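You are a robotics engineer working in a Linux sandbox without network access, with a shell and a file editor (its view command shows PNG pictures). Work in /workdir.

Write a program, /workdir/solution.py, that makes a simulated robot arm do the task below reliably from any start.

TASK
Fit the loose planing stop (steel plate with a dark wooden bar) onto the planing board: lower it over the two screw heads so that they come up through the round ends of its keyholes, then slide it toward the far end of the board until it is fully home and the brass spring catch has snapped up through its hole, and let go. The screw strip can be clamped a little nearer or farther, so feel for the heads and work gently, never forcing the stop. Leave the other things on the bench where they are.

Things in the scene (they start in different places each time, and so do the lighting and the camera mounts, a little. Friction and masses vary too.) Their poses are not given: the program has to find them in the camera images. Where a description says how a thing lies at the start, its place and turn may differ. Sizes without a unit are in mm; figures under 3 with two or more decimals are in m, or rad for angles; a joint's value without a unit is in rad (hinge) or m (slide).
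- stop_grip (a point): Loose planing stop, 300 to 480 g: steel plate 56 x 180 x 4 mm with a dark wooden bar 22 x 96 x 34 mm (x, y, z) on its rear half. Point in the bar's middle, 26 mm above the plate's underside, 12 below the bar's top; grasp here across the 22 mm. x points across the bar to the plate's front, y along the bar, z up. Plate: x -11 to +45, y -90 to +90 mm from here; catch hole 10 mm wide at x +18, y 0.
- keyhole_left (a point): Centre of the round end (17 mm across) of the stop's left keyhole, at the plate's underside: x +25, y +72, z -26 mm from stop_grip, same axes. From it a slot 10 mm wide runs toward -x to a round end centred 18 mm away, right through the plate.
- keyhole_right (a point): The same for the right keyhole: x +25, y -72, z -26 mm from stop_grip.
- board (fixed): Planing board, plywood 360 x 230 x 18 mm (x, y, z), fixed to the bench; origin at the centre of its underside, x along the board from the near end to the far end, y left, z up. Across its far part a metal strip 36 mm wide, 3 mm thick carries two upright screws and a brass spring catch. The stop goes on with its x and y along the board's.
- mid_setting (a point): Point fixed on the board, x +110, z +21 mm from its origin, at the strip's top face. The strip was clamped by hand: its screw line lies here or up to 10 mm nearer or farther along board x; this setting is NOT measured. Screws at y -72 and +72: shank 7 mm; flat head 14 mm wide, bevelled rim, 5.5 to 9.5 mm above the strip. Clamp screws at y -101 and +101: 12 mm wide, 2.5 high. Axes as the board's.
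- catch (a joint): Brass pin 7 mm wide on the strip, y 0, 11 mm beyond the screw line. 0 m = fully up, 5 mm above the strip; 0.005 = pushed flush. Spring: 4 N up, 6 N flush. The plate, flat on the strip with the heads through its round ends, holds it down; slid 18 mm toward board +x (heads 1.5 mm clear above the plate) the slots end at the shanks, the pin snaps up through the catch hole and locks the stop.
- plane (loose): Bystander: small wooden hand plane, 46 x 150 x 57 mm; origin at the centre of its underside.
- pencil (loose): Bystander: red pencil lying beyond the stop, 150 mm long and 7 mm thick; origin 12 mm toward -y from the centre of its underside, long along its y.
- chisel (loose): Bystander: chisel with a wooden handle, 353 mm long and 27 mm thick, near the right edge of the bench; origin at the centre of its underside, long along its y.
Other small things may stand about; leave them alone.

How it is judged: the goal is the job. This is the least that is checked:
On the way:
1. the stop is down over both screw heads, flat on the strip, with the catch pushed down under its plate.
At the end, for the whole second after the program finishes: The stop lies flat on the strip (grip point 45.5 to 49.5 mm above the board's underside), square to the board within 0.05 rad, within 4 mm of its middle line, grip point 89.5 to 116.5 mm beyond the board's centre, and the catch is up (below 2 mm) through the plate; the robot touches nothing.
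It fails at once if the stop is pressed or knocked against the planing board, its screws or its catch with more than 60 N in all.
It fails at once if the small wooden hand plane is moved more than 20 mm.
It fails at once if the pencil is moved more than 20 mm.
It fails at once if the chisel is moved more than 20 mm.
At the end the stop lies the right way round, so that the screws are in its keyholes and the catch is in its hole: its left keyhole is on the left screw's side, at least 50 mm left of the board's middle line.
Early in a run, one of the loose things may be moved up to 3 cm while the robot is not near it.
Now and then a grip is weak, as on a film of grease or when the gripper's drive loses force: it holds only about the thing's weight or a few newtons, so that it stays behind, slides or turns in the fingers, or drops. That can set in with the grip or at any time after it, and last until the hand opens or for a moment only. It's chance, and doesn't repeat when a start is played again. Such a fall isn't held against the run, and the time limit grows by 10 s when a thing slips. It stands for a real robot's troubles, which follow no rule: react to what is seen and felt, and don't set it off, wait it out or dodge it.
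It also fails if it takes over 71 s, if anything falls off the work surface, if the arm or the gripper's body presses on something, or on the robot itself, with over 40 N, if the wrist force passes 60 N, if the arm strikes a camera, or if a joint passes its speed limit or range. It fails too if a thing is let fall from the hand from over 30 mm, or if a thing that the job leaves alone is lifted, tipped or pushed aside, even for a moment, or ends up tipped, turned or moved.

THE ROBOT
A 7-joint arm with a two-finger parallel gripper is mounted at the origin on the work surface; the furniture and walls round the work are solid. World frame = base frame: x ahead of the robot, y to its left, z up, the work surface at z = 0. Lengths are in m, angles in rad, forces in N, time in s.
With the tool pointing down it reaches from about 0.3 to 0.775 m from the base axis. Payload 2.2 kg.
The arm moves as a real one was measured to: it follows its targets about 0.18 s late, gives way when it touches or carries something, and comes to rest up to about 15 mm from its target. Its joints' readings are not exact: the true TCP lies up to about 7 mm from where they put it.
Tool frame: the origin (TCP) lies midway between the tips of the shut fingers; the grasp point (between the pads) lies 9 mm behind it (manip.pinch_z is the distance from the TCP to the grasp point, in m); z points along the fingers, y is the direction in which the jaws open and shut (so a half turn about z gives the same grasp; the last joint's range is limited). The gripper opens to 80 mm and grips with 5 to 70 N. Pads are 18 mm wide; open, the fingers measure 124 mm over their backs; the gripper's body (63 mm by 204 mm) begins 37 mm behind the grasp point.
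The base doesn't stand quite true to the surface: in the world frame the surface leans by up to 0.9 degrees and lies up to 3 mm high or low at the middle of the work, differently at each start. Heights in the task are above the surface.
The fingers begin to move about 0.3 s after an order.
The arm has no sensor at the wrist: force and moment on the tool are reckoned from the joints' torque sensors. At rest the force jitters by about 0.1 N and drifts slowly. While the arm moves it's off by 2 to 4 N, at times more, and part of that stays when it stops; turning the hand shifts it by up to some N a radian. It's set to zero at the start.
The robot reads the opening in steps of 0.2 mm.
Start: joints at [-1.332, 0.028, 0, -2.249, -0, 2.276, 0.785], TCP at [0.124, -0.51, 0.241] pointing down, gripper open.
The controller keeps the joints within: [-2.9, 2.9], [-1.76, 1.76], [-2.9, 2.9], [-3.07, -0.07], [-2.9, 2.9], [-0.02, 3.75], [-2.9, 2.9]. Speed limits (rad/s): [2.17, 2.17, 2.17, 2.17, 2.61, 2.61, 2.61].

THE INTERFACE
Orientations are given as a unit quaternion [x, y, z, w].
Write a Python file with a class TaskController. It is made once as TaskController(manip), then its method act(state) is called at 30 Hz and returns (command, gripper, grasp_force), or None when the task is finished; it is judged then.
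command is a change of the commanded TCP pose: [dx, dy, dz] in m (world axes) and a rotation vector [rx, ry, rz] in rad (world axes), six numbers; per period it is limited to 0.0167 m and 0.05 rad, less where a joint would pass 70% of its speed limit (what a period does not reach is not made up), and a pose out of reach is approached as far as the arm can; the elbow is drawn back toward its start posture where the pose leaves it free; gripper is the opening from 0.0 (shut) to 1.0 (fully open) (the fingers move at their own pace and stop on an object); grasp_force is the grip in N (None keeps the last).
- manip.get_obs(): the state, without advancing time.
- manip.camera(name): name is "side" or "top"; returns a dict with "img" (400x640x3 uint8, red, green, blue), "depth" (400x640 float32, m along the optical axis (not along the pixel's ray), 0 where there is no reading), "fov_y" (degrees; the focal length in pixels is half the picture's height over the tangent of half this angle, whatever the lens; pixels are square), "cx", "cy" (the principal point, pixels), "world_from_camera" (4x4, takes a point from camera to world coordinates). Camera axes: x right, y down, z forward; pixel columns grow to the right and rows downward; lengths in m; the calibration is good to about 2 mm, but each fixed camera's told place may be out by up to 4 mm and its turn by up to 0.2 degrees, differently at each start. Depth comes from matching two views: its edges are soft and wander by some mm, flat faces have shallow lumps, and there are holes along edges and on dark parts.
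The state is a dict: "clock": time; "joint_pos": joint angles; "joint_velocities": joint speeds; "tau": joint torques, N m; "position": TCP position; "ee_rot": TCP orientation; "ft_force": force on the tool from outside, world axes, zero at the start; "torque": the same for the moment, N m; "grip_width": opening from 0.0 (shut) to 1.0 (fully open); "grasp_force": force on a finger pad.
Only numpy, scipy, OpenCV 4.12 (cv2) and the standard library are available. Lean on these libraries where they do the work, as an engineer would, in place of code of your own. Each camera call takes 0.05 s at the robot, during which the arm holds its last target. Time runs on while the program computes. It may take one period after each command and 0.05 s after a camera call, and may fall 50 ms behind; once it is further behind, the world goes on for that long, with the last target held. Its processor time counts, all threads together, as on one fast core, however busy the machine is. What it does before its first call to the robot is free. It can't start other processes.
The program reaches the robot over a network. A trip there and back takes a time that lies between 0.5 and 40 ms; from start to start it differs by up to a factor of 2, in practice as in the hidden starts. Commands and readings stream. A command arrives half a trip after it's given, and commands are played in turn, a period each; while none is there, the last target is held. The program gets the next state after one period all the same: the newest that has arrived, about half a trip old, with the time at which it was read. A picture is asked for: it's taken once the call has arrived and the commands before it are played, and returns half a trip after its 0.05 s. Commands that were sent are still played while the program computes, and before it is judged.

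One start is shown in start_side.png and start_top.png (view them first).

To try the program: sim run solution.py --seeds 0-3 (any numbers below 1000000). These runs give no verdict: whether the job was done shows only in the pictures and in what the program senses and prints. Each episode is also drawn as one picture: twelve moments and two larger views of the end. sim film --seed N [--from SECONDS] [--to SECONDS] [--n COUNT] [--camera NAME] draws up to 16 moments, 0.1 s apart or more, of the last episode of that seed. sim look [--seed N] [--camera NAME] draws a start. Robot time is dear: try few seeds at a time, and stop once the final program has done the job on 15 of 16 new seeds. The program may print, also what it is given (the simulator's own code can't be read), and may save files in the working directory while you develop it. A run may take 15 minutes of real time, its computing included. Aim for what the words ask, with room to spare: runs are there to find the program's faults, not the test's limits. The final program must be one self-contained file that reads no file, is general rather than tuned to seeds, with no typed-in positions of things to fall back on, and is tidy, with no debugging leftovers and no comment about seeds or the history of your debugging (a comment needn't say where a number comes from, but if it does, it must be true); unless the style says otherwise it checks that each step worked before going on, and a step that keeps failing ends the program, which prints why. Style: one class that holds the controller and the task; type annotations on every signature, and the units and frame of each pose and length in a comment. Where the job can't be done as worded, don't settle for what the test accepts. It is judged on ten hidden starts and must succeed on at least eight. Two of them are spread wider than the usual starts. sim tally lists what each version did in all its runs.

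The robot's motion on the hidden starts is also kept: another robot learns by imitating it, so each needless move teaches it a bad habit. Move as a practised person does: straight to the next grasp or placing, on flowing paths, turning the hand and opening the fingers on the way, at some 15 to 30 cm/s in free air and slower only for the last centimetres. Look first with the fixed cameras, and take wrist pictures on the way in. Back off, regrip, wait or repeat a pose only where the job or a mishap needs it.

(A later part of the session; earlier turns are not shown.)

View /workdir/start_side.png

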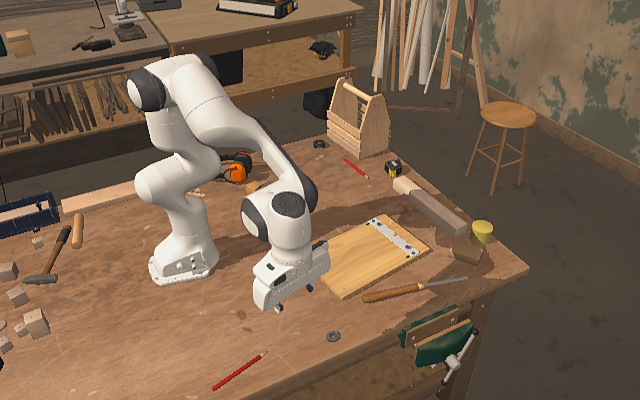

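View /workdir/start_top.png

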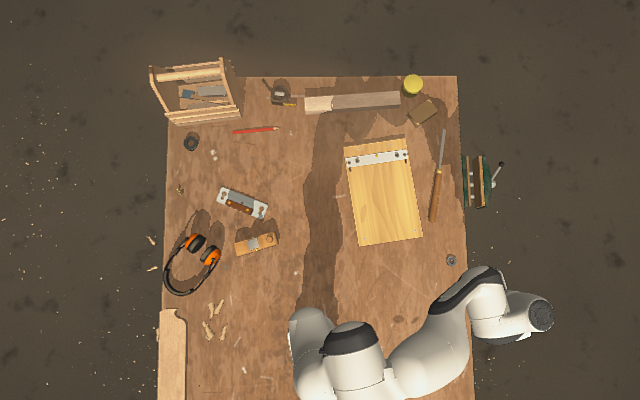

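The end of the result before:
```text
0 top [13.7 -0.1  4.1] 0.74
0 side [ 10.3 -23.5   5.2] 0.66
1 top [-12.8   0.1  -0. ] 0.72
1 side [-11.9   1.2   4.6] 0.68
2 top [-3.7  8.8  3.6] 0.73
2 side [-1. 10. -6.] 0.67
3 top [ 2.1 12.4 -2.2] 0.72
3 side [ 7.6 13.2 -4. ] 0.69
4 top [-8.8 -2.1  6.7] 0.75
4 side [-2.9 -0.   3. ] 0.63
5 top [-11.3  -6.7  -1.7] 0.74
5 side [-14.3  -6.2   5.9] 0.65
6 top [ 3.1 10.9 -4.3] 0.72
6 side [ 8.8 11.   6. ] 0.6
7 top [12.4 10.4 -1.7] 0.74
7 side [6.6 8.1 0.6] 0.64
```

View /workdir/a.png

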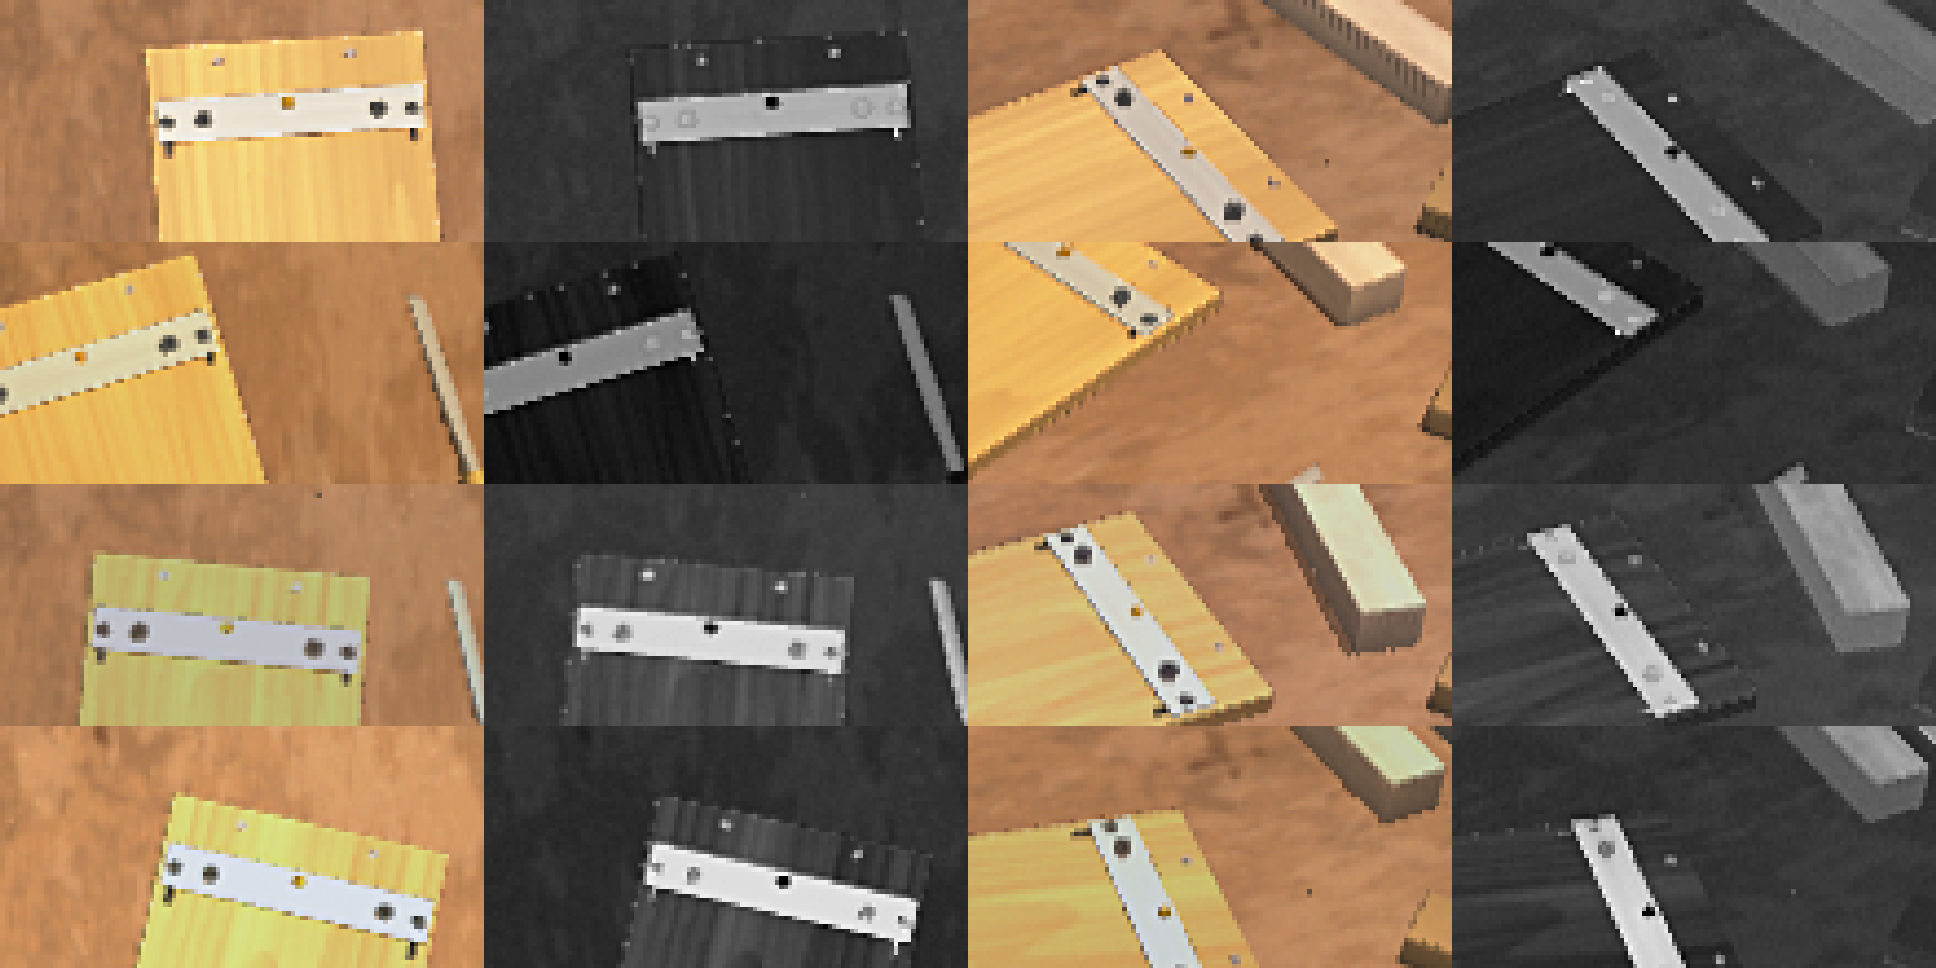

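```bash
cd /workdir; mkdir -p log; cat > ex1.py <<'E'
import numpy as np, pickle, time, os, cv2
from scipy.spatial.transform import Rotation as R
def ortho(c,z,img,res=0.003):
    X,Y=np.meshgrid(np.arange(0.2,.8,res),np.arange(-.5,.5,res),indexing='ij')
    P=np.stack([X,Y,X*0+z],-1);T=c['world_from_camera']
    p=(P-T[:3,3])@T[:3,:3];f=200/np.tan(np.radians(c['fov_y'])/2)
    u=(p[...,0]/p[...,2]*f+c['cx']).astype('f');v=(p[...,1]/p[...,2]*f+c['cy']).astype('f')
    return cv2.remap(img,u,v,cv2.INTER_LINEAR)
def find(c,z,fn):
    im=c['img'].astype('f');o=ortho(c,z,np.clip(im[...,2]/(im[...,0]+20),0,1));best=(-1,)
    X,Y=np.meshgrid(np.arange(-42,43)*3.,np.arange(-42,43)*3.,indexing='ij')
    for a in np.arange(-.9,.9,.03):
        x=X*np.cos(a)+Y*np.sin(a);y=-X*np.sin(a)+Y*np.cos(a)
        r=cv2.matchTemplate(o,fn(x,y).astype('f'),cv2.TM_CCOEFF_NORMED);i=np.unravel_index(r.argmax(),r.shape)
        if r[i]>best[0]:best=(r[i],.2+(i[0]+42)*.003,-.5+(i[1]+42)*.003,a)
    return best
def down(a): return R.from_euler('z',a+np.pi/2)*R.from_euler('x',np.pi)
class TaskController:
    def __init__(s, manip):
        s.m=manip; s.g=s.run(); s.log=[];s.pics=[];s.grip=1.;s.tag=''
    def act(s, st):
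        s.st=st
        try: p,r=next(s.g)
        except StopIteration:
            pickle.dump((s.log,s.pics),open(f'/workdir/log/e{s.id}.pkl','wb'));return None
        c=np.r_[p-s.p,(r*s.r.inv()).as_rotvec()];s.p=p;s.r=r
        s.log.append(dict(st,cp=p,cr=r.as_quat(),tag=s.tag))
        return c,s.grip,50
    def move(s,p,r,T,via=None):
        p0=s.p;r0=s.r;rv=(r*r0.inv()).as_rotvec();n=int(T*30);via=(p0+p)/2 if via is None else via
        for i in range(1,n+1):
            u=i/n;u=u*u*(3-2*u)
            yield (1-u)**2*p0+2*u*(1-u)*via+u*u*p,R.from_rotvec(rv*u)*r0
    def wait(s,T):
        for i in range(int(T*30)): yield s.p,s.r
    def snap(s):
        s.pics.append((s.tag,s.m.camera('top'),s.m.camera('side'),s.m.get_obs()))
    def run(s):
        s.p=s.st['position'].copy();s.r=R.from_quat(s.st['ee_rot']);s.snap();c=s.pics[0][1]
        a=find(c,.004,lambda x,y:(abs(x-17)<28)&(abs(y)<90)&~((x<13)&(abs(y)<50)))
        b=find(c,.021,lambda x,y:(abs(x)<18)&(abs(y)<113));print(a,b);s.id=int(a[1]*1000);print(s.id)
        s.grip=.6;s.tag='go'
        g=np.array([a[1],a[2],.02])
        yield from s.move(g+[0,0,.07],down(a[3]),4,np.array([.5,-.3,.24]))
        yield from s.wait(1);s.snap();s.tag='down'
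        e=g+[0,0,.07]-s.st['position'];print(e)
        yield from s.move(g+e,down(a[3]),1)
        yield from s.wait(.7);s.snap();s.grip=0;s.tag='close'
        yield from s.wait(1.2);s.snap();s.tag='lift'
        yield from s.move(g+[0,0,.06],down(a[3]),1)
        yield from s.wait(.7);s.tag='carry'
        ex=np.array([np.cos(b[3]),np.sin(b[3]),0]);ey=np.array([-ex[1],ex[0],0]);h=np.array([b[1],b[2],.075])-.025*ex
        yield from s.move(h-.06*ex,down(b[3]),2.5)
        yield from s.wait(1);s.snap();s.tag='over'
        yield from s.move(h,down(b[3]),1)
        yield from s.wait(1);s.snap();s.tag='ramp'
        for d in (ex,-ex,ey,-ey):
            yield from s.move(s.p+d*.012,s.r,1.5)
        s.tag='press'
        for i in range(150):
            yield s.p-[0,0,.0006],s.r
            if s.st['ft_force'][2]>15:break
        yield from s.wait(.5);s.snap();s.tag='up'
        yield from s.move(h,down(b[3]),1)
E
sim run ex1.py --seeds 0-1; ls log pics
```

```text
seed 0: ran (30.28 s, 0.07 s of it while the program computed)
  peaks (forces smoothed over 0.04 s; joint_speed as a share of its limit): {'wrist_N': 3.19, 'joint_speed': 0.68}
  printed:
    (np.float32(0.7688455), np.float64(0.548), np.float64(0.364), np.float64(0.6000000000000013)) (np.float32(0.9474167), np.float64(0.548), np.float64(-0.203), np.float64(-0.2999999999999995))
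    548
    [ 0.13373673  0.42583201 -0.10093633]
seed 1: ran (29.91 s, 0.12 s of it while the program computed)
  peaks (forces smoothed over 0.04 s; joint_speed as a share of its limit): {'wrist_N': 17.94, 'joint_speed': 0.33}
  printed:
    (np.float32(0.8640335), np.float64(0.506), np.float64(0.346), np.float64(-0.23999999999999944)) (np.float32(0.93087655), np.float64(0.575), np.float64(-0.09799999999999998), np.float64(0.270000000000001))
    506
    [0.00192581 0.00198949 0.00199343]
seed 0 drawn, picture: /workdir/pics/film_10_0.png
seed 1 drawn, picture: /workdir/pics/film_10_1.png
2 run
log:
e506.pkl
e548.pkl

pics:
film_10_0.png
film_10_1.png
```

View /workdir/pics/film_10_0.png

```bash
cd /workdir; cat > l.py <<'E'
import pickle,sys,numpy as np
from scipy.spatial.transform import Rotation as R
np.set_printoptions(precision=1,suppress=True,linewidth=200,floatmode='fixed')
L,P=pickle.load(open(sys.argv[1],'rb'))
for l in L[::int(sys.argv[2])]:
    print('%.2f'%l['clock'],l['tag'],l['position']*1e3,(l['cp']-l['position'])*1e3,(R.from_quat(l['cr'])*R.from_quat(l['ee_rot']).inv()).as_rotvec()*1e3,l['ft_force'],l['torque']*10,'%.1f %.1f'%(l['grip_width']*80,l['grasp_force']))
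E
python3 l.py log/e506.pkl 5
```

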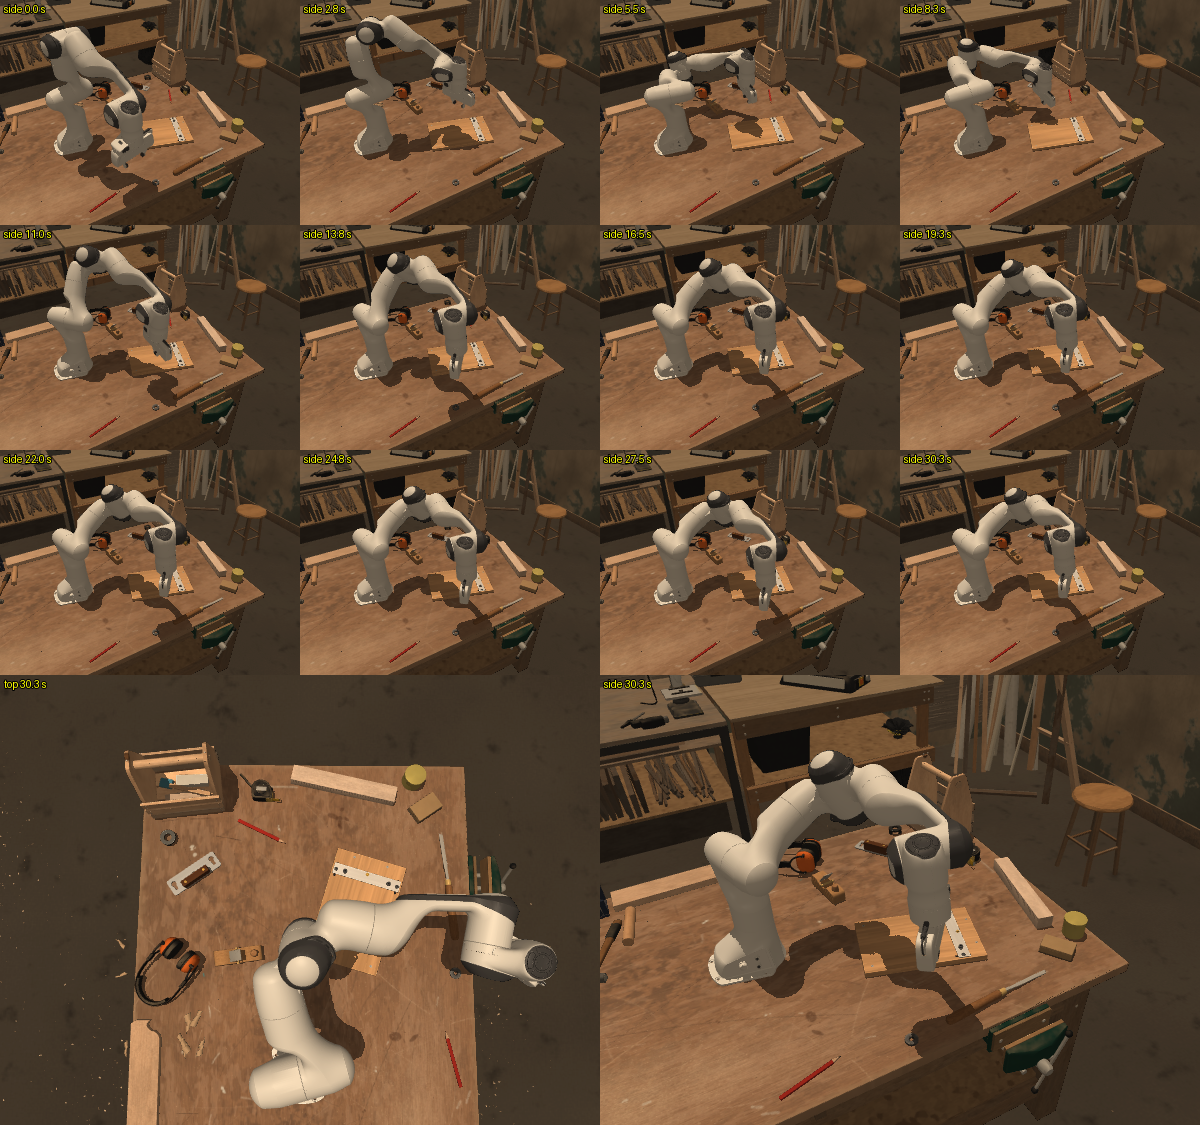

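```text
0.00 go [ 124.3 -510.4  242.1] [ 0.2  0.1 -0.0] [-0.0  0.0  0.6] [0.0 0.0 0.0] [ 0.0 -0.1  0.0] 80.0 0.0
0.44 go [ 124.3 -510.4  242.1] [ 5.4  3.1 -0.0] [ 0.0  0.0 19.3] [-0.2  0.1 -0.0] [ 0.0  0.0 -0.2] 80.0 0.0
0.61 go [ 125.9 -510.1  242.1] [16.0  9.8 -0.2] [-0.0  0.1 59.9] [ 0.9 -0.7 -0.4] [-0.1  0.2  1.1] 80.0 0.0
0.78 go [ 135.6 -507.5  242.1] [24.3 18.6 -0.5] [ -0.1   0.4 107.1] [-0.7  1.8 -1.1] [ 1.2  0.6 -0.2] 68.4 0.0
0.94 go [ 153.7 -501.0  240.9] [29.1 27.6 -0.1] [ -3.0  -0.2 147.0] [-1.3  3.3 -0.1] [ 0.7  0.7 -0.7] 52.1 0.0
1.11 go [ 176.3 -488.5  238.9] [33.1 35.1  0.6] [ -8.5  -2.7 177.8] [ 0.7  1.3 -1.2] [1.0 0.0 0.9] 48.0 0.0
1.27 go [ 202.3 -470.4  237.9] [36.3 41.7 -0.6] [-12.7  -6.5 203.3] [ 1.3  1.6 -0.4] [ 0.5 -0.1  1.6] 48.0 0.0
1.44 go [ 231.1 -447.4  237.0] [38.2 48.1 -2.7] [-14.3 -11.5 224.4] [ 1.4  0.3 -0.9] [ 0.5 -0.1  1.4] 48.0 0.0
1.61 go [ 261.9 -419.8  234.7] [38.5 55.0 -4.5] [-11.7 -16.0 241.0] [ 2.1  3.0 -0.3] [ 0.7 -0.5  2.9] 48.0 0.0
1.77 go [ 293.4 -387.3  230.9] [37.6 61.9 -6.1] [ -7.3 -20.6 253.4] [ 1.5  3.4 -0.6] [ 1.0 -0.2  2.7] 48.0 0.0
1.94 go [ 324.8 -349.9  225.9] [35.5 68.6 -7.8] [ -1.6 -24.6 262.0] [2.9 4.6 1.3] [ 0.2 -1.7  4.4] 48.0 0.0
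2.11 go [ 355.5 -307.0  219.8] [32.1 74.2 -9.6] [  1.5 -24.8 268.7] [4.0 3.5 1.5] [-0.1 -2.4  4.5] 48.0 0.0
2.27 go [ 384.2 -259.2  212.5] [ 28.1  78.8 -11.4] [  3.7 -23.5 272.3] [1.8 5.2 0.8] [ 1.0 -1.1  4.5] 48.0 0.0
2.44 go [ 409.5 -207.0  205.0] [ 24.6  82.4 -14.1] [  7.6 -20.9 272.5] [ 3.1  7.6 -0.6] [ 2.2 -0.8  6.9] 48.0 0.0
2.61 go [ 430.1 -151.3  198.8] [ 22.5  84.6 -19.2] [ 14.6 -15.0 269.9] [ 1.6  7.1 -0.2] [ 2.0 -0.3  6.1] 48.0 0.0
2.77 go [447.8 -92.3 191.1] [ 20.2  85.1 -23.5] [ 13.9  -7.1 267.0] [0.3 8.4 0.4] [ 2.3 -0.3  7.2] 48.0 0.0
2.94 go [459.3 -32.1 178.9] [ 21.0  84.2 -23.5] [  7.2  -2.5 262.9] [ 0.2 10.4  0.1] [ 2.9 -0.1  8.6] 48.0 0.0
3.11 go [467.1  26.0 166.0] [ 22.4  84.3 -23.0] [ 10.4   0.6 243.3] [ 1.1  9.0 -1.1] [2.4 0.7 6.9] 48.0 0.0
3.27 go [475.8  82.1 154.9] [ 20.5  83.4 -24.0] [ 10.7   3.5 211.0] [ 0.2 10.1  0.3] [ 3.0 -0.1  7.7] 48.0 0.0
3.44 go [483.3 136.5 143.7] [ 17.5  79.8 -24.1] [  7.9   3.9 178.2] [-2.4  8.7  1.2] [ 2.9 -0.0  7.2] 48.0 0.0
3.61 go [488.5 190.5 132.7] [ 15.1  70.5 -23.2] [ -0.1   4.8 149.9] [-1.7 11.1 -1.0] [2.7 1.2 7.9] 48.0 0.0
3.77 go [492.0 239.5 121.8] [ 13.0  58.5 -20.7] [-11.0   7.1 123.2] [-2.6 10.9 -1.0] [2.3 1.5 7.8] 48.0 0.0
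3.94 go [494.0 280.2 111.5] [ 11.7  45.2 -16.7] [-16.0   5.4 101.7] [-2.1 10.5  1.2] [3.7 0.0 6.7] 48.0 0.0
4.11 go [495.1 312.5 103.0] [ 10.8  29.3 -12.0] [-16.3   2.7  81.8] [-0.8 11.5 -1.0] [2.5 0.9 6.1] 48.0 0.0
4.28 go [496.2 334.7  96.8] [ 9.8 11.3 -6.8] [-14.8   1.4  55.1] [-3.3 11.4  0.7] [3.9 0.6 7.2] 48.0 0.0
4.44 go [498.4 344.6  92.9] [ 7.6  1.4 -2.9] [-9.6  4.9 32.9] [-3.9  9.6 -1.0] [2.1 1.7 6.8] 48.0 0.0
4.61 go [501.5 344.5  91.5] [ 4.5  1.5 -1.5] [-1.2 11.8 23.6] [-4.8 10.3  1.1] [3.3 1.1 7.9] 48.0 0.0
4.78 go [503.4 343.2  90.6] [ 2.6  2.8 -0.6] [ 4.2 14.4 20.4] [-4.4 11.9  1.1] [3.7 1.0 8.3] 48.0 0.0
4.94 go [503.8 343.3  89.6] [2.2 2.7 0.4] [ 5.9 12.5 19.8] [-3.5 10.5  1.5] [3.9 0.6 7.1] 48.0 0.0
5.11 go [503.9 343.7  88.8] [2.1 2.3 1.2] [ 7.0 10.3 19.4] [-3.6 10.8  2.0] [4.4 0.5 7.3] 48.0 0.0
5.28 down [504.1 344.0  88.0] [1.9 2.0 1.8] [ 8.0  8.5 19.3] [-3.0 12.1  2.2] [4.8 0.2 7.4] 48.0 0.0
5.62 down [504.4 344.4  87.2] [ 1.8  1.8 -4.2] [ 9.7  7.2 18.4] [-4.4 11.2  2.6] [5.0 0.4 8.0] 48.0 0.0
5.79 down [504.5 343.5  86.1] [  2.1   3.1 -16.9] [12.7  6.3 18.9] [-3.9 10.3  2.7] [4.8 0.1 7.3] 48.0 0.0
5.96 down [504.0 342.8  81.0] [  3.1   4.3 -28.4] [16.3  5.7 18.9] [-5.3 11.3  1.3] [3.8 1.3 8.7] 48.0 0.0
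6.12 down [502.6 342.5  66.8] [  4.9   5.0 -30.1] [16.5  4.3 18.3] [-4.1 11.5  0.1] [3.3 1.3 7.9] 48.0 0.0
6.29 down [501.4 342.1  48.7] [  6.5   5.8 -23.4] [15.9  1.7 18.1] [-5.3 12.2 -0.2] [3.4 1.7 9.0] 48.0 0.0
6.46 down [503.3 343.3  39.7] [  4.6   4.6 -17.7] [12.8  6.6 18.6] [-5.5 10.3  7.6] [0.3 3.2 6.8] 48.0 3.8
6.62 down [504.5 344.1  39.6] [  3.5   3.9 -17.6] [13.5  9.8 20.1] [-3.9  9.9  8.3] [-0.4  2.9  5.4] 48.0 4.0
6.79 down [504.9 344.4  39.6] [  3.1   3.6 -17.6] [13.6 10.4 20.7] [-4.3  9.9  8.9] [-0.4  3.0  5.7] 48.0 4.3
6.96 down [505.2 344.7  39.6] [  2.7   3.3 -17.6] [13.1 10.6 21.1] [-3.9 10.5  9.4] [-0.2  2.8  5.5] 48.0 4.4
7.12 down [505.6 344.9  39.6] [  2.4   3.1 -17.6] [12.7 10.6 21.2] [-4.2  9.4  9.7] [-0.6  2.9  5.3] 48.0 4.6
7.47 close [506.0 345.1  39.6] [  2.0   2.9 -17.6] [12.6 11.0 21.1] [-5.6  9.1 10.0] [-0.7  3.3  6.1] 48.0 4.7
7.64 close [506.1 345.2  39.6] [  1.8   2.8 -17.6] [12.2 10.9 21.2] [-5.2  9.0 10.4] [-0.6  3.1  5.7] 48.0 4.8
7.81 close [509.2 344.5  39.5] [ -1.2   3.5 -17.5] [ 9.9 17.0 20.8] [-0.7 10.0  7.7] [ 1.9 -6.0  6.7] 39.5 3.2
7.97 close [512.7 343.6  39.5] [ -4.8   4.4 -17.5] [ 7.3 21.6 20.8] [0.1 8.5 7.6] [ 1.3 -5.8  5.8] 23.3 3.4
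8.14 close [513.1 343.9  39.6] [ -5.2   4.1 -17.6] [ 6.6 21.7 20.3] [-0.2  9.5  8.8] [ 2.1 -5.3  6.3] 6.8 3.5
8.31 close [513.0 344.4  39.6] [ -5.1   3.6 -17.6] [ 6.2 21.5 20.0] [-1.5  8.9  9.7] [ 0.8 -3.4  6.7] 0.5 4.2
8.47 close [513.1 344.4  39.6] [ -5.1   3.6 -17.6] [ 6.1 21.1 20.3] [-3.9  7.4 13.4] [-2.9  1.1  6.7] 0.5 6.0
8.82 lift [513.1 344.4  39.6] [ -5.2   3.5 -14.8] [ 6.2 20.8 20.4] [-4.4  7.2 13.9] [-3.1  1.5  6.9] 0.5 6.2
8.98 lift [513.1 344.4  39.7] [-5.6  3.2 -5.1] [ 6.0 20.7 20.4] [-3.9  8.1 11.1] [-2.0  0.3  7.2] 0.5 4.9
9.15 lift [513.2 344.5  39.9] [-6.1  2.6  8.2] [ 5.0 20.1 20.5] [-2.1  8.4  5.3] [ 0.9 -2.4  6.7] 0.5 1.9
9.32 lift [511.9 345.8  40.5] [-5.3  0.8 21.8] [ 3.6 16.6 19.8] [-3.9 12.0  0.4] [3.8 1.1 8.0] 0.5 0.0
9.48 lift [510.7 348.5  48.3] [-4.5 -2.3 25.7] [ 3.6 13.7 18.4] [-2.2  9.2 -1.3] [1.8 1.4 5.4] 0.5 0.0
9.65 lift [512.1 349.8  62.9] [-6.1 -3.8 16.9] [ 3.6 14.9 18.3] [-2.6 10.8  1.0] [3.5 0.7 6.7] 0.5 0.0
9.82 lift [513.4 350.0  74.6] [-7.4 -4.0  5.4] [ 3.7 16.1 18.7] [-5.3 10.7  0.2] [2.6 1.9 8.4] 0.5 0.0
9.98 lift [513.7 350.0  78.1] [-7.7 -4.0  1.9] [ 4.1 15.9 18.6] [-5.3 10.1 -2.0] [1.0 2.8 8.2] 0.5 0.0
10.15 lift [513.5 349.9  77.9] [-7.5 -3.9  2.1] [ 4.8 15.3 18.4] [-4.3 10.1 -1.2] [1.8 2.0 7.5] 0.5 0.0
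10.32 lift [513.4 349.9  77.8] [-7.4 -3.9  2.2] [ 5.0 15.2 18.3] [-4.1  9.9 -1.3] [1.7 2.0 7.2] 0.5 0.0
10.48 carry [513.4 349.8  77.8] [-7.5 -6.0  2.2] [ 5.1 15.2 20.7] [-3.9 10.1 -0.8] [2.0 1.8 7.2] 0.5 0.0
10.65 carry [513.5 349.4  77.6] [ -7.9 -18.2   2.2] [ 5.4 14.8 33.3] [-3.7 10.7 -0.9] [2.3 1.9 7.1] 0.5 0.0
10.82 carry [513.5 343.4  75.8] [ -8.6 -34.6   3.8] [11.1 11.5 48.7] [-2.0 12.6  0.1] [3.9 0.8 6.5] 0.5 0.0
10.98 carry [513.1 327.5  74.3] [ -9.0 -49.2   5.0] [20.5  5.3 63.2] [-3.5 12.7  0.3] [4.4 1.1 7.4] 0.5 0.0
11.15 carry [514.5 300.8  73.7] [-11.4 -59.6   5.1] [23.5  3.2 77.0] [-2.5 10.3  0.4] [3.8 0.6 5.7] 0.5 0.0
11.32 carry [515.7 265.2  73.1] [-13.8 -65.8   5.4] [24.6  1.6 88.7] [-2.6 13.6  0.8] [4.7 0.6 6.8] 0.5 0.0
11.48 carry [515.6 224.0  72.4] [-14.9 -69.5   5.6] [25.0 -0.5 97.1] [-3.7 11.5 -0.2] [3.4 1.2 6.7] 0.5 0.0
11.65 carry [514.5 179.0  71.9] [-15.1 -71.0   5.6] [ 24.8  -2.7 102.2] [-3.4 10.2 -0.5] [2.8 1.2 5.6] 0.5 0.0
11.82 carry [512.7 131.7  71.6] [-14.6 -70.0   5.4] [ 24.2  -4.9 104.3] [-4.6 10.5  0.3] [3.3 1.2 6.3] 0.5 0.0
11.98 carry [510.4  83.9  71.4] [-13.5 -66.7   5.0] [ 23.3  -6.9 103.2] [-5.6 10.5 -0.3] [2.8 1.6 6.9] 0.5 0.0
12.15 carry [507.8  37.5  71.4] [-12.1 -61.3   4.6] [22.1 -8.6 98.8] [-3.9 10.1  0.0] [2.8 1.1 5.0] 0.5 0.0
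12.32 carry [505.3  -5.8  71.5] [-10.5 -53.8   4.2] [20.7 -9.9 91.0] [-5.1  9.5 -1.7] [1.1 1.7 5.5] 0.5 0.0
12.48 carry [502.8 -44.4  71.5] [ -8.9 -44.3   3.8] [ 19.4 -11.0  79.9] [-5.7 11.3  0.1] [2.8 1.5 6.0] 0.5 0.0
12.65 carry [499.1 -76.5  71.6] [ -5.7 -32.7   3.6] [ 17.9 -11.8  65.4] [-6.4 11.1  0.8] [3.0 1.7 6.3] 0.5 0.0
12.82 carry [ 494.9 -100.4   71.6] [ -1.8 -19.3   3.4] [ 16.5 -12.3  47.7] [-4.2  9.9 -0.4] [1.7 1.2 4.1] 0.5 0.0
12.98 carry [ 491.8 -114.9   71.6] [ 1.2 -5.8  3.4] [ 15.5 -12.5  29.3] [-4.2  7.8  0.0] [1.5 1.2 3.8] 0.5 0.0
13.15 carry [ 490.7 -119.5   71.6] [ 2.3 -1.2  3.4] [ 15.3 -12.7  20.3] [-6.1  9.3  0.4] [2.5 1.6 5.4] 0.5 0.0
13.32 carry [ 490.7 -119.5   71.6] [ 2.3 -1.2  3.4] [ 15.3 -12.7  17.3] [-6.2 10.2  0.7] [3.0 1.6 5.5] 0.5 0.0
13.48 carry [ 490.7 -119.5   71.6] [ 2.3 -1.2  3.4] [ 15.3 -12.7  16.8] [-5.9 10.2  1.1] [3.4 1.5 5.2] 0.5 0.0
13.65 carry [ 490.7 -119.5   71.6] [ 2.3 -1.2  3.4] [ 15.2 -12.7  16.7] [-5.9 10.3  1.1] [3.4 1.5 5.2] 0.5 0.0
13.82 carry [ 490.7 -119.5   71.6] [ 2.3 -1.2  3.4] [ 15.2 -12.7  16.7] [-5.7 10.5  0.8] [3.2 1.5 5.0] 0.5 0.0
14.17 over [ 490.7 -119.5   71.6] [ 4.0 -0.8  3.4] [ 15.2 -12.7  16.7] [-5.8 10.5  0.8] [3.2 1.4 5.1] 0.5 0.0
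14.33 over [ 490.9 -119.3   71.7] [12.3  1.4  3.3] [ 15.2 -12.5  16.3] [-6.4 10.0  0.9] [3.2 1.8 5.5] 0.5 0.0
14.50 over [ 494.8 -118.1   73.8] [21.5  3.8  1.2] [15.5 -5.8 13.0] [-7.6 10.3 -1.2] [1.6 2.3 6.4] 0.5 0.0
14.67 over [ 504.2 -115.9   78.2] [26.3  5.6 -3.2] [16.1  7.4  6.0] [-7.2  9.8 -0.2] [2.1 2.3 6.1] 0.5 0.0
14.83 over [ 516.5 -113.3   80.4] [26.4  6.4 -5.4] [14.9 11.6 -3.0] [-6.1 11.3 -0.2] [2.5 1.9 5.2] 0.5 0.0
15.00 over [ 529.6 -110.1   80.3] [20.6  5.2 -5.3] [ 14.0  11.8 -13.0] [-5.8  7.2 -0.4] [1.3 1.8 5.1] 0.5 0.0
15.17 over [ 540.1 -107.4   79.2] [10.8  2.7 -4.2] [ 13.4  11.0 -17.3] [-6.7  8.6  0.2] [2.2 1.8 5.9] 0.5 0.0
15.33 over [ 545.1 -106.4   77.9] [ 5.8  1.8 -2.9] [ 13.1  10.0 -18.1] [-6.5  9.4 -1.8] [0.9 1.8 5.7] 0.5 0.0
15.50 over [ 546.0 -106.6   77.3] [ 4.9  1.9 -2.3] [ 13.0   9.2 -18.1] [-5.8  8.8 -0.5] [1.7 1.8 4.9] 0.5 0.0
15.67 over [ 546.2 -106.6   77.3] [ 4.7  2.0 -2.3] [ 13.0   9.2 -18.0] [-6.5  8.8 -0.8] [1.4 2.0 5.5] 0.5 0.0
15.83 over [ 546.2 -106.6   77.4] [ 4.7  2.0 -2.4] [ 13.0   9.2 -17.9] [-6.8  9.1 -0.9] [1.3 2.0 5.7] 0.5 0.0
16.00 over [ 546.2 -106.6   77.4] [ 4.7  2.0 -2.4] [ 13.0   9.2 -17.9] [-7.1  9.0 -0.9] [1.4 2.1 6.0] 0.5 0.0
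16.35 ramp [ 546.2 -106.6   77.4] [ 4.9  2.0 -2.4] [ 13.0   9.2 -17.8] [-7.1  8.9 -0.6] [1.5 2.1 6.0] 0.5 0.0
16.52 ramp [ 546.2 -106.6   77.4] [ 5.7  2.2 -2.4] [ 13.0   9.2 -17.7] [-7.4  8.9 -0.5] [1.7 2.2 6.1] 0.5 0.0
16.68 ramp [ 546.5 -106.7   77.6] [ 6.7  2.6 -2.6] [ 13.0   9.3 -17.6] [-7.9  9.0  0.3] [2.3 2.4 6.6] 0.5 0.0
16.85 ramp [ 547.4 -106.5   77.8] [ 7.6  2.9 -2.8] [ 12.8   9.5 -17.4] [-7.8  9.6  0.3] [2.5 2.3 6.5] 0.5 0.0
17.02 ramp [ 548.9 -106.1   77.9] [ 8.0  3.1 -2.9] [ 12.5   9.6 -17.2] [-8.3  8.3  0.3] [2.1 2.4 6.9] 0.5 0.0
17.18 ramp [ 550.6 -105.6   77.9] [ 8.2  3.1 -2.9] [ 12.2   9.7 -17.1] [-7.9 10.9  0.8] [3.2 2.3 6.6] 0.5 0.0
17.35 ramp [ 552.5 -105.1   77.9] [ 7.9  3.0 -2.9] [ 12.0   9.7 -17.0] [-6.4  9.7 -0.8] [1.6 2.0 5.5] 0.5 0.0
17.52 ramp [ 554.3 -104.5   77.9] [ 7.4  2.8 -2.9] [ 11.9   9.7 -17.0] [-6.4  9.0 -0.0] [2.0 2.0 5.4] 0.5 0.0
17.68 ramp [ 555.9 -104.1   77.8] [ 6.5  2.6 -2.8] [ 11.8   9.6 -16.9] [-7.0 10.0 -0.9] [1.6 2.1 5.9] 0.5 0.0
17.85 ramp [ 557.0 -103.8   77.8] [ 5.4  2.3 -2.8] [ 11.8   9.6 -16.9] [-6.5 11.7  0.6] [3.2 2.0 5.5] 0.5 0.0
18.02 ramp [ 557.4 -103.8   77.7] [ 4.1  2.1 -2.7] [ 11.8   9.5 -16.8] [-7.4 11.2  0.5] [3.0 2.2 6.3] 0.5 0.0
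18.18 ramp [ 557.4 -103.8   77.6] [ 2.7  1.7 -2.6] [ 11.8   9.4 -16.8] [-7.2 11.0  0.7] [3.1 2.1 6.1] 0.5 0.0
18.35 ramp [ 557.4 -103.8   77.6] [ 1.0  1.2 -2.6] [ 11.7   9.4 -16.8] [-7.2 10.8  0.8] [3.1 2.1 6.2] 0.5 0.0
18.52 ramp [ 557.4 -103.8   77.6] [-0.9  0.7 -2.6] [ 11.7   9.3 -16.8] [-7.3 10.8  0.7] [3.1 2.2 6.2] 0.5 0.0
18.68 ramp [ 557.4 -103.8   77.6] [-2.8  0.2 -2.6] [ 11.7   9.3 -16.8] [-7.2 10.8  0.7] [3.1 2.1 6.2] 0.5 0.0
18.85 ramp [ 557.4 -103.8   77.6] [-4.4 -0.3 -2.6] [ 11.7   9.2 -16.8] [-7.1 10.6  0.8] [3.0 2.1 6.1] 0.5 0.0
19.02 ramp [ 557.4 -103.8   77.6] [-5.7 -0.7 -2.6] [ 11.7   9.2 -16.8] [-7.2 10.3  0.7] [2.9 2.1 6.1] 0.5 0.0
19.18 ramp [ 557.3 -103.8   77.6] [-6.3 -0.9 -2.6] [ 11.7   9.1 -16.8] [-7.2 10.2  0.9] [3.1 2.2 6.1] 0.5 0.0
19.35 ramp [ 557.0 -103.7   77.3] [-6.1 -0.8 -2.3] [ 11.6   8.4 -16.8] [-5.8 10.2  0.3] [2.6 1.8 4.9] 0.5 0.0
19.52 ramp [ 556.7 -103.7   77.1] [-6.0 -0.0 -2.1] [ 11.4   7.8 -16.8] [-5.7  9.1  0.3] [2.3 1.7 4.8] 0.5 0.0
19.68 ramp [ 556.5 -103.6   76.9] [-6.2  1.3 -1.9] [ 11.4   7.4 -16.8] [-6.5  9.0  0.4] [2.4 1.9 5.5] 0.5 0.0
19.85 ramp [ 556.1 -103.6   76.7] [-6.3  3.0 -1.7] [ 11.2   6.6 -16.8] [-6.3  8.1 -0.3] [1.5 1.8 5.3] 0.5 0.0
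20.02 ramp [ 555.5 -103.4   76.2] [-6.2  4.8 -1.2] [ 11.0   5.5 -16.8] [-6.2  8.2 -0.3] [1.5 1.8 5.2] 0.5 0.0
20.18 ramp [ 554.8 -103.2   75.8] [-6.1  6.4 -0.8] [ 10.7   4.1 -16.6] [-6.3  8.2 -0.3] [1.6 1.9 5.3] 0.5 0.0
20.35 ramp [ 554.3 -102.0   75.3] [-6.1  6.9 -0.3] [ 10.0   2.9 -16.4] [-6.6  9.0 -1.6] [0.7 1.9 5.5] 0.5 0.0
20.52 ramp [ 554.0 -100.0   74.8] [-6.1  6.2  0.2] [  9.5   1.7 -16.5] [-5.7  8.4 -0.3] [1.7 1.6 4.7] 0.5 0.0
20.68 ramp [553.7 -98.4  74.4] [-6.0  5.2  0.6] [  9.1   0.6 -16.5] [-5.8  6.2  1.5] [2.5 1.6 4.9] 0.5 0.0
20.85 ramp [553.5 -97.4  74.1] [-5.8  4.1  0.9] [  9.0  -0.1 -16.4] [-6.3  6.3  1.0] [2.2 1.7 5.3] 0.5 0.0
21.02 ramp [553.4 -97.1  74.1] [-5.5  3.0  0.9] [  8.9  -0.3 -16.3] [-6.1  6.6  0.9] [2.2 1.7 5.1] 0.5 0.0
21.18 ramp [553.4 -97.1  74.1] [-5.1  1.7  0.9] [  8.9  -0.3 -16.3] [-5.8  6.3  0.7] [2.0 1.7 4.9] 0.5 0.0
21.35 ramp [553.5 -97.1  74.1] [-4.6 -0.0  0.9] [  8.9  -0.3 -16.3] [-6.0  6.6  0.9] [2.1 1.7 5.0] 0.5 0.0
21.52 ramp [553.5 -97.1  74.1] [-4.1 -2.0  0.9] [  8.9  -0.3 -16.3] [-6.1  6.6  1.0] [2.1 1.7 5.1] 0.5 0.0
21.68 ramp [553.4 -97.1  74.1] [-3.6 -3.8  0.9] [  8.9  -0.3 -16.3] [-6.0  6.6  1.2] [2.3 1.7 5.0] 0.5 0.0
21.85 ramp [553.3 -97.9  74.1] [-3.0 -4.7  0.9] [  8.9  -0.3 -14.9] [-5.6  8.6  1.3] [3.1 1.5 4.8] 0.5 0.0
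22.02 ramp [553.0 -99.6  74.1] [-2.3 -4.3  0.9] [  9.1  -0.3 -12.0] [-6.9  8.3 -0.5] [1.5 1.8 5.8] 0.5 0.0
22.18 ramp [ 552.8 -101.0   74.1] [-1.9 -3.6  0.9] [ 9.1 -0.4 -9.4] [-6.1  9.6  0.1] [2.1 1.7 5.2] 0.5 0.0
22.35 press [ 552.6 -101.8   74.1] [-1.7 -2.9 -0.9] [ 9.2 -0.4 -8.0] [-5.8  9.3  0.7] [2.5 1.7 5.0] 0.5 0.0
22.52 press [ 552.6 -102.1   74.1] [-1.7 -2.6 -3.9] [ 9.1 -0.4 -7.5] [-6.0  9.3  0.7] [2.7 1.7 5.0] 0.5 0.0
22.68 press [ 552.5 -102.1   74.0] [-1.6 -2.6 -6.8] [ 9.1 -0.5 -7.5] [-5.9  9.6  0.9] [2.8 1.6 5.1] 0.5 0.0
22.85 press [ 551.9 -101.9   72.5] [-0.9 -2.7 -8.3] [ 8.6 -3.1 -7.5] [-5.0  9.5  1.1] [3.0 1.4 4.3] 0.5 0.0
23.02 press [ 550.7 -101.7   69.6] [ 0.2 -2.9 -8.4] [ 7.9 -7.2 -7.6] [-6.5 11.6  1.9] [4.2 1.7 5.6] 0.5 0.0
23.18 press [ 550.2 -101.6   66.5] [ 0.7 -3.1 -8.3] [ 7.6 -8.2 -7.6] [-6.3 11.2  1.4] [3.8 1.6 5.3] 0.5 0.0
23.35 press [ 549.9 -101.5   63.4] [ 1.0 -3.1 -8.2] [ 7.5 -8.4 -7.7] [-5.6  9.5  1.4] [3.2 1.4 4.7] 0.5 0.0
23.52 press [ 549.6 -101.4   60.4] [ 1.3 -3.2 -8.2] [ 7.4 -8.4 -7.7] [-5.2 10.4  1.0] [3.1 1.4 4.5] 0.5 0.0
23.68 press [ 549.2 -101.4   57.4] [ 1.7 -3.3 -8.2] [ 7.3 -8.4 -7.8] [-4.5 10.2  0.1] [2.4 1.1 3.8] 0.5 0.0
23.85 press [ 548.9 -101.3   54.4] [ 2.0 -3.4 -8.2] [ 7.2 -8.4 -7.8] [-3.9  8.3  1.2] [2.8 0.9 3.3] 0.5 0.0
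24.02 press [ 548.5 -101.2   51.5] [ 2.4 -3.5 -8.3] [ 7.1 -8.4 -7.9] [-6.2 10.1 -0.2] [2.1 1.6 5.3] 0.5 0.0
24.18 press [ 548.1 -101.1   48.5] [ 2.8 -3.6 -8.3] [ 7.0 -8.4 -7.9] [-6.7 10.0  1.8] [3.7 1.6 5.7] 0.5 0.0
24.35 press [ 547.7 -101.0   45.5] [ 3.2 -3.7 -8.3] [ 6.9 -8.4 -7.9] [-6.9  9.4  1.2] [2.9 1.8 5.8] 0.5 0.0
24.52 press [ 547.2 -100.9   42.6] [ 3.7 -3.7 -8.4] [ 6.9 -8.5 -8.0] [-5.6 10.6 -0.0] [2.3 1.5 4.8] 0.5 0.0
24.68 press [ 546.8 -100.8   39.6] [ 4.1 -3.8 -8.4] [ 6.8 -8.5 -8.0] [-5.3 10.7  1.0] [3.2 1.4 4.5] 0.5 0.0
24.85 press [ 546.3 -100.7   36.7] [ 4.6 -3.9 -8.5] [ 6.7 -8.5 -8.0] [-5.7  8.7  1.4] [3.1 1.5 5.0] 0.5 0.0
25.02 press [ 545.8 -100.6   33.8] [ 5.1 -4.0 -8.6] [ 6.6 -8.6 -8.0] [-4.7  9.8  0.9] [2.9 1.2 4.0] 0.5 0.0
25.18 press [ 545.3 -100.5   30.9] [ 5.6 -4.2 -8.7] [ 6.5 -8.6 -8.1] [-4.8 10.3  2.3] [4.2 1.2 4.2] 0.5 0.0
25.35 press [ 545.0 -100.4   28.0] [ 5.9 -4.2 -8.8] [ 6.4 -8.6 -8.1] [-5.3 10.9  0.8] [3.2 1.4 4.5] 0.5 0.0
25.52 press [ 544.9 -100.4   25.1] [ 6.0 -4.3 -8.9] [ 6.3 -8.6 -8.2] [-5.7 10.3  0.2] [2.4 1.5 4.8] 0.5 0.0
25.68 press [ 544.9 -100.4   22.1] [ 6.0 -4.3 -8.9] [ 6.2 -8.7 -8.2] [-4.5 10.7  0.1] [2.4 1.2 3.8] 0.5 0.0
25.85 press [ 545.0 -100.4   19.7] [ 5.9 -4.3 -9.5] [ 6.2 -8.4 -8.2] [-6.2 11.0  2.0] [3.0 3.1 4.6] 0.5 0.4
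26.02 press [ 545.1 -100.4   19.7] [  5.8  -4.2 -12.5] [ 6.3 -8.1 -8.2] [-7.9 11.2  4.9] [4.0 6.9 4.6] 0.5 2.2
26.18 press [ 545.1 -100.4   19.7] [  5.8  -4.2 -15.5] [ 6.2 -8.2 -8.2] [-8.4 11.3  6.5] [4.1 7.8 4.8] 0.5 3.1
26.35 press [ 545.1 -100.4   19.6] [  5.8  -4.2 -18.4] [ 6.2 -8.3 -8.2] [-9.0 11.3  8.6] [4.6 9.2 4.6] 0.5 4.1
26.52 press [ 545.1 -100.4   19.6] [  5.8  -4.2 -21.4] [ 6.2 -8.3 -8.2] [-10.0  11.5  10.5] [ 4.8 11.3  4.7] 0.5 5.2
26.68 press [ 545.0 -100.4   19.5] [  5.9  -4.2 -24.3] [ 6.2 -8.3 -8.2] [-11.0  11.6  12.8] [ 5.3 13.4  4.7] 0.5 6.2
26.85 press [ 545.0 -100.4   19.5] [  5.9  -4.2 -27.3] [ 6.2 -8.3 -8.2] [-11.9  11.7  14.9] [ 5.7 15.5  4.7] 0.5 7.2
27.02 press [ 545.0 -100.4   19.5] [  5.9  -4.2 -27.3] [ 6.2 -8.3 -8.2] [-12.8  11.8  16.4] [ 5.9 17.2  4.8] 0.5 8.1
27.18 press [ 545.0 -100.4   19.5] [  5.9  -4.2 -27.3] [ 6.2 -8.3 -8.2] [-12.8  11.7  16.3] [ 5.9 17.1  4.8] 0.5 8.1
27.35 press [ 545.0 -100.4   19.5] [  5.9  -4.3 -27.3] [ 6.2 -8.3 -8.2] [-12.8  11.7  16.5] [ 5.9 17.2  4.8] 0.5 8.1
27.70 up [ 545.0 -100.4   19.5] [  5.9  -4.2 -21.1] [ 6.2 -8.3 -8.2] [-12.8  11.7  16.3] [ 5.9 17.2  4.7] 0.5 8.1
27.87 up [ 545.0 -100.4   19.5] [ 5.9 -4.2 -5.8] [ 6.2 -8.3 -8.2] [-12.7  11.8  16.1] [ 5.8 17.0  4.8] 0.5 8.0
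28.03 up [ 545.2 -100.4   19.7] [ 5.7 -4.2 13.9] [ 6.3 -7.9 -8.2] [-9.2 11.1  5.5] [4.3 9.9 4.7] 0.5 2.7
28.20 up [ 547.3 -100.9   21.9] [ 3.6 -3.8 31.6] [ 7.1 -3.7 -8.1] [-7.2 10.5 -4.1] [0.2 6.4 3.8] 0.5 1.3
28.37 up [ 550.9 -101.9   34.1] [-0.0 -2.7 34.7] [ 8.8  3.4 -7.4] [-4.7  8.7 -0.9] [1.7 1.4 4.0] 0.5 0.0
28.53 up [ 554.9 -102.8   55.2] [-4.0 -1.8 19.8] [10.2  8.3 -7.1] [-7.4  9.7 -2.0] [0.3 2.1 6.5] 0.5 0.0
```

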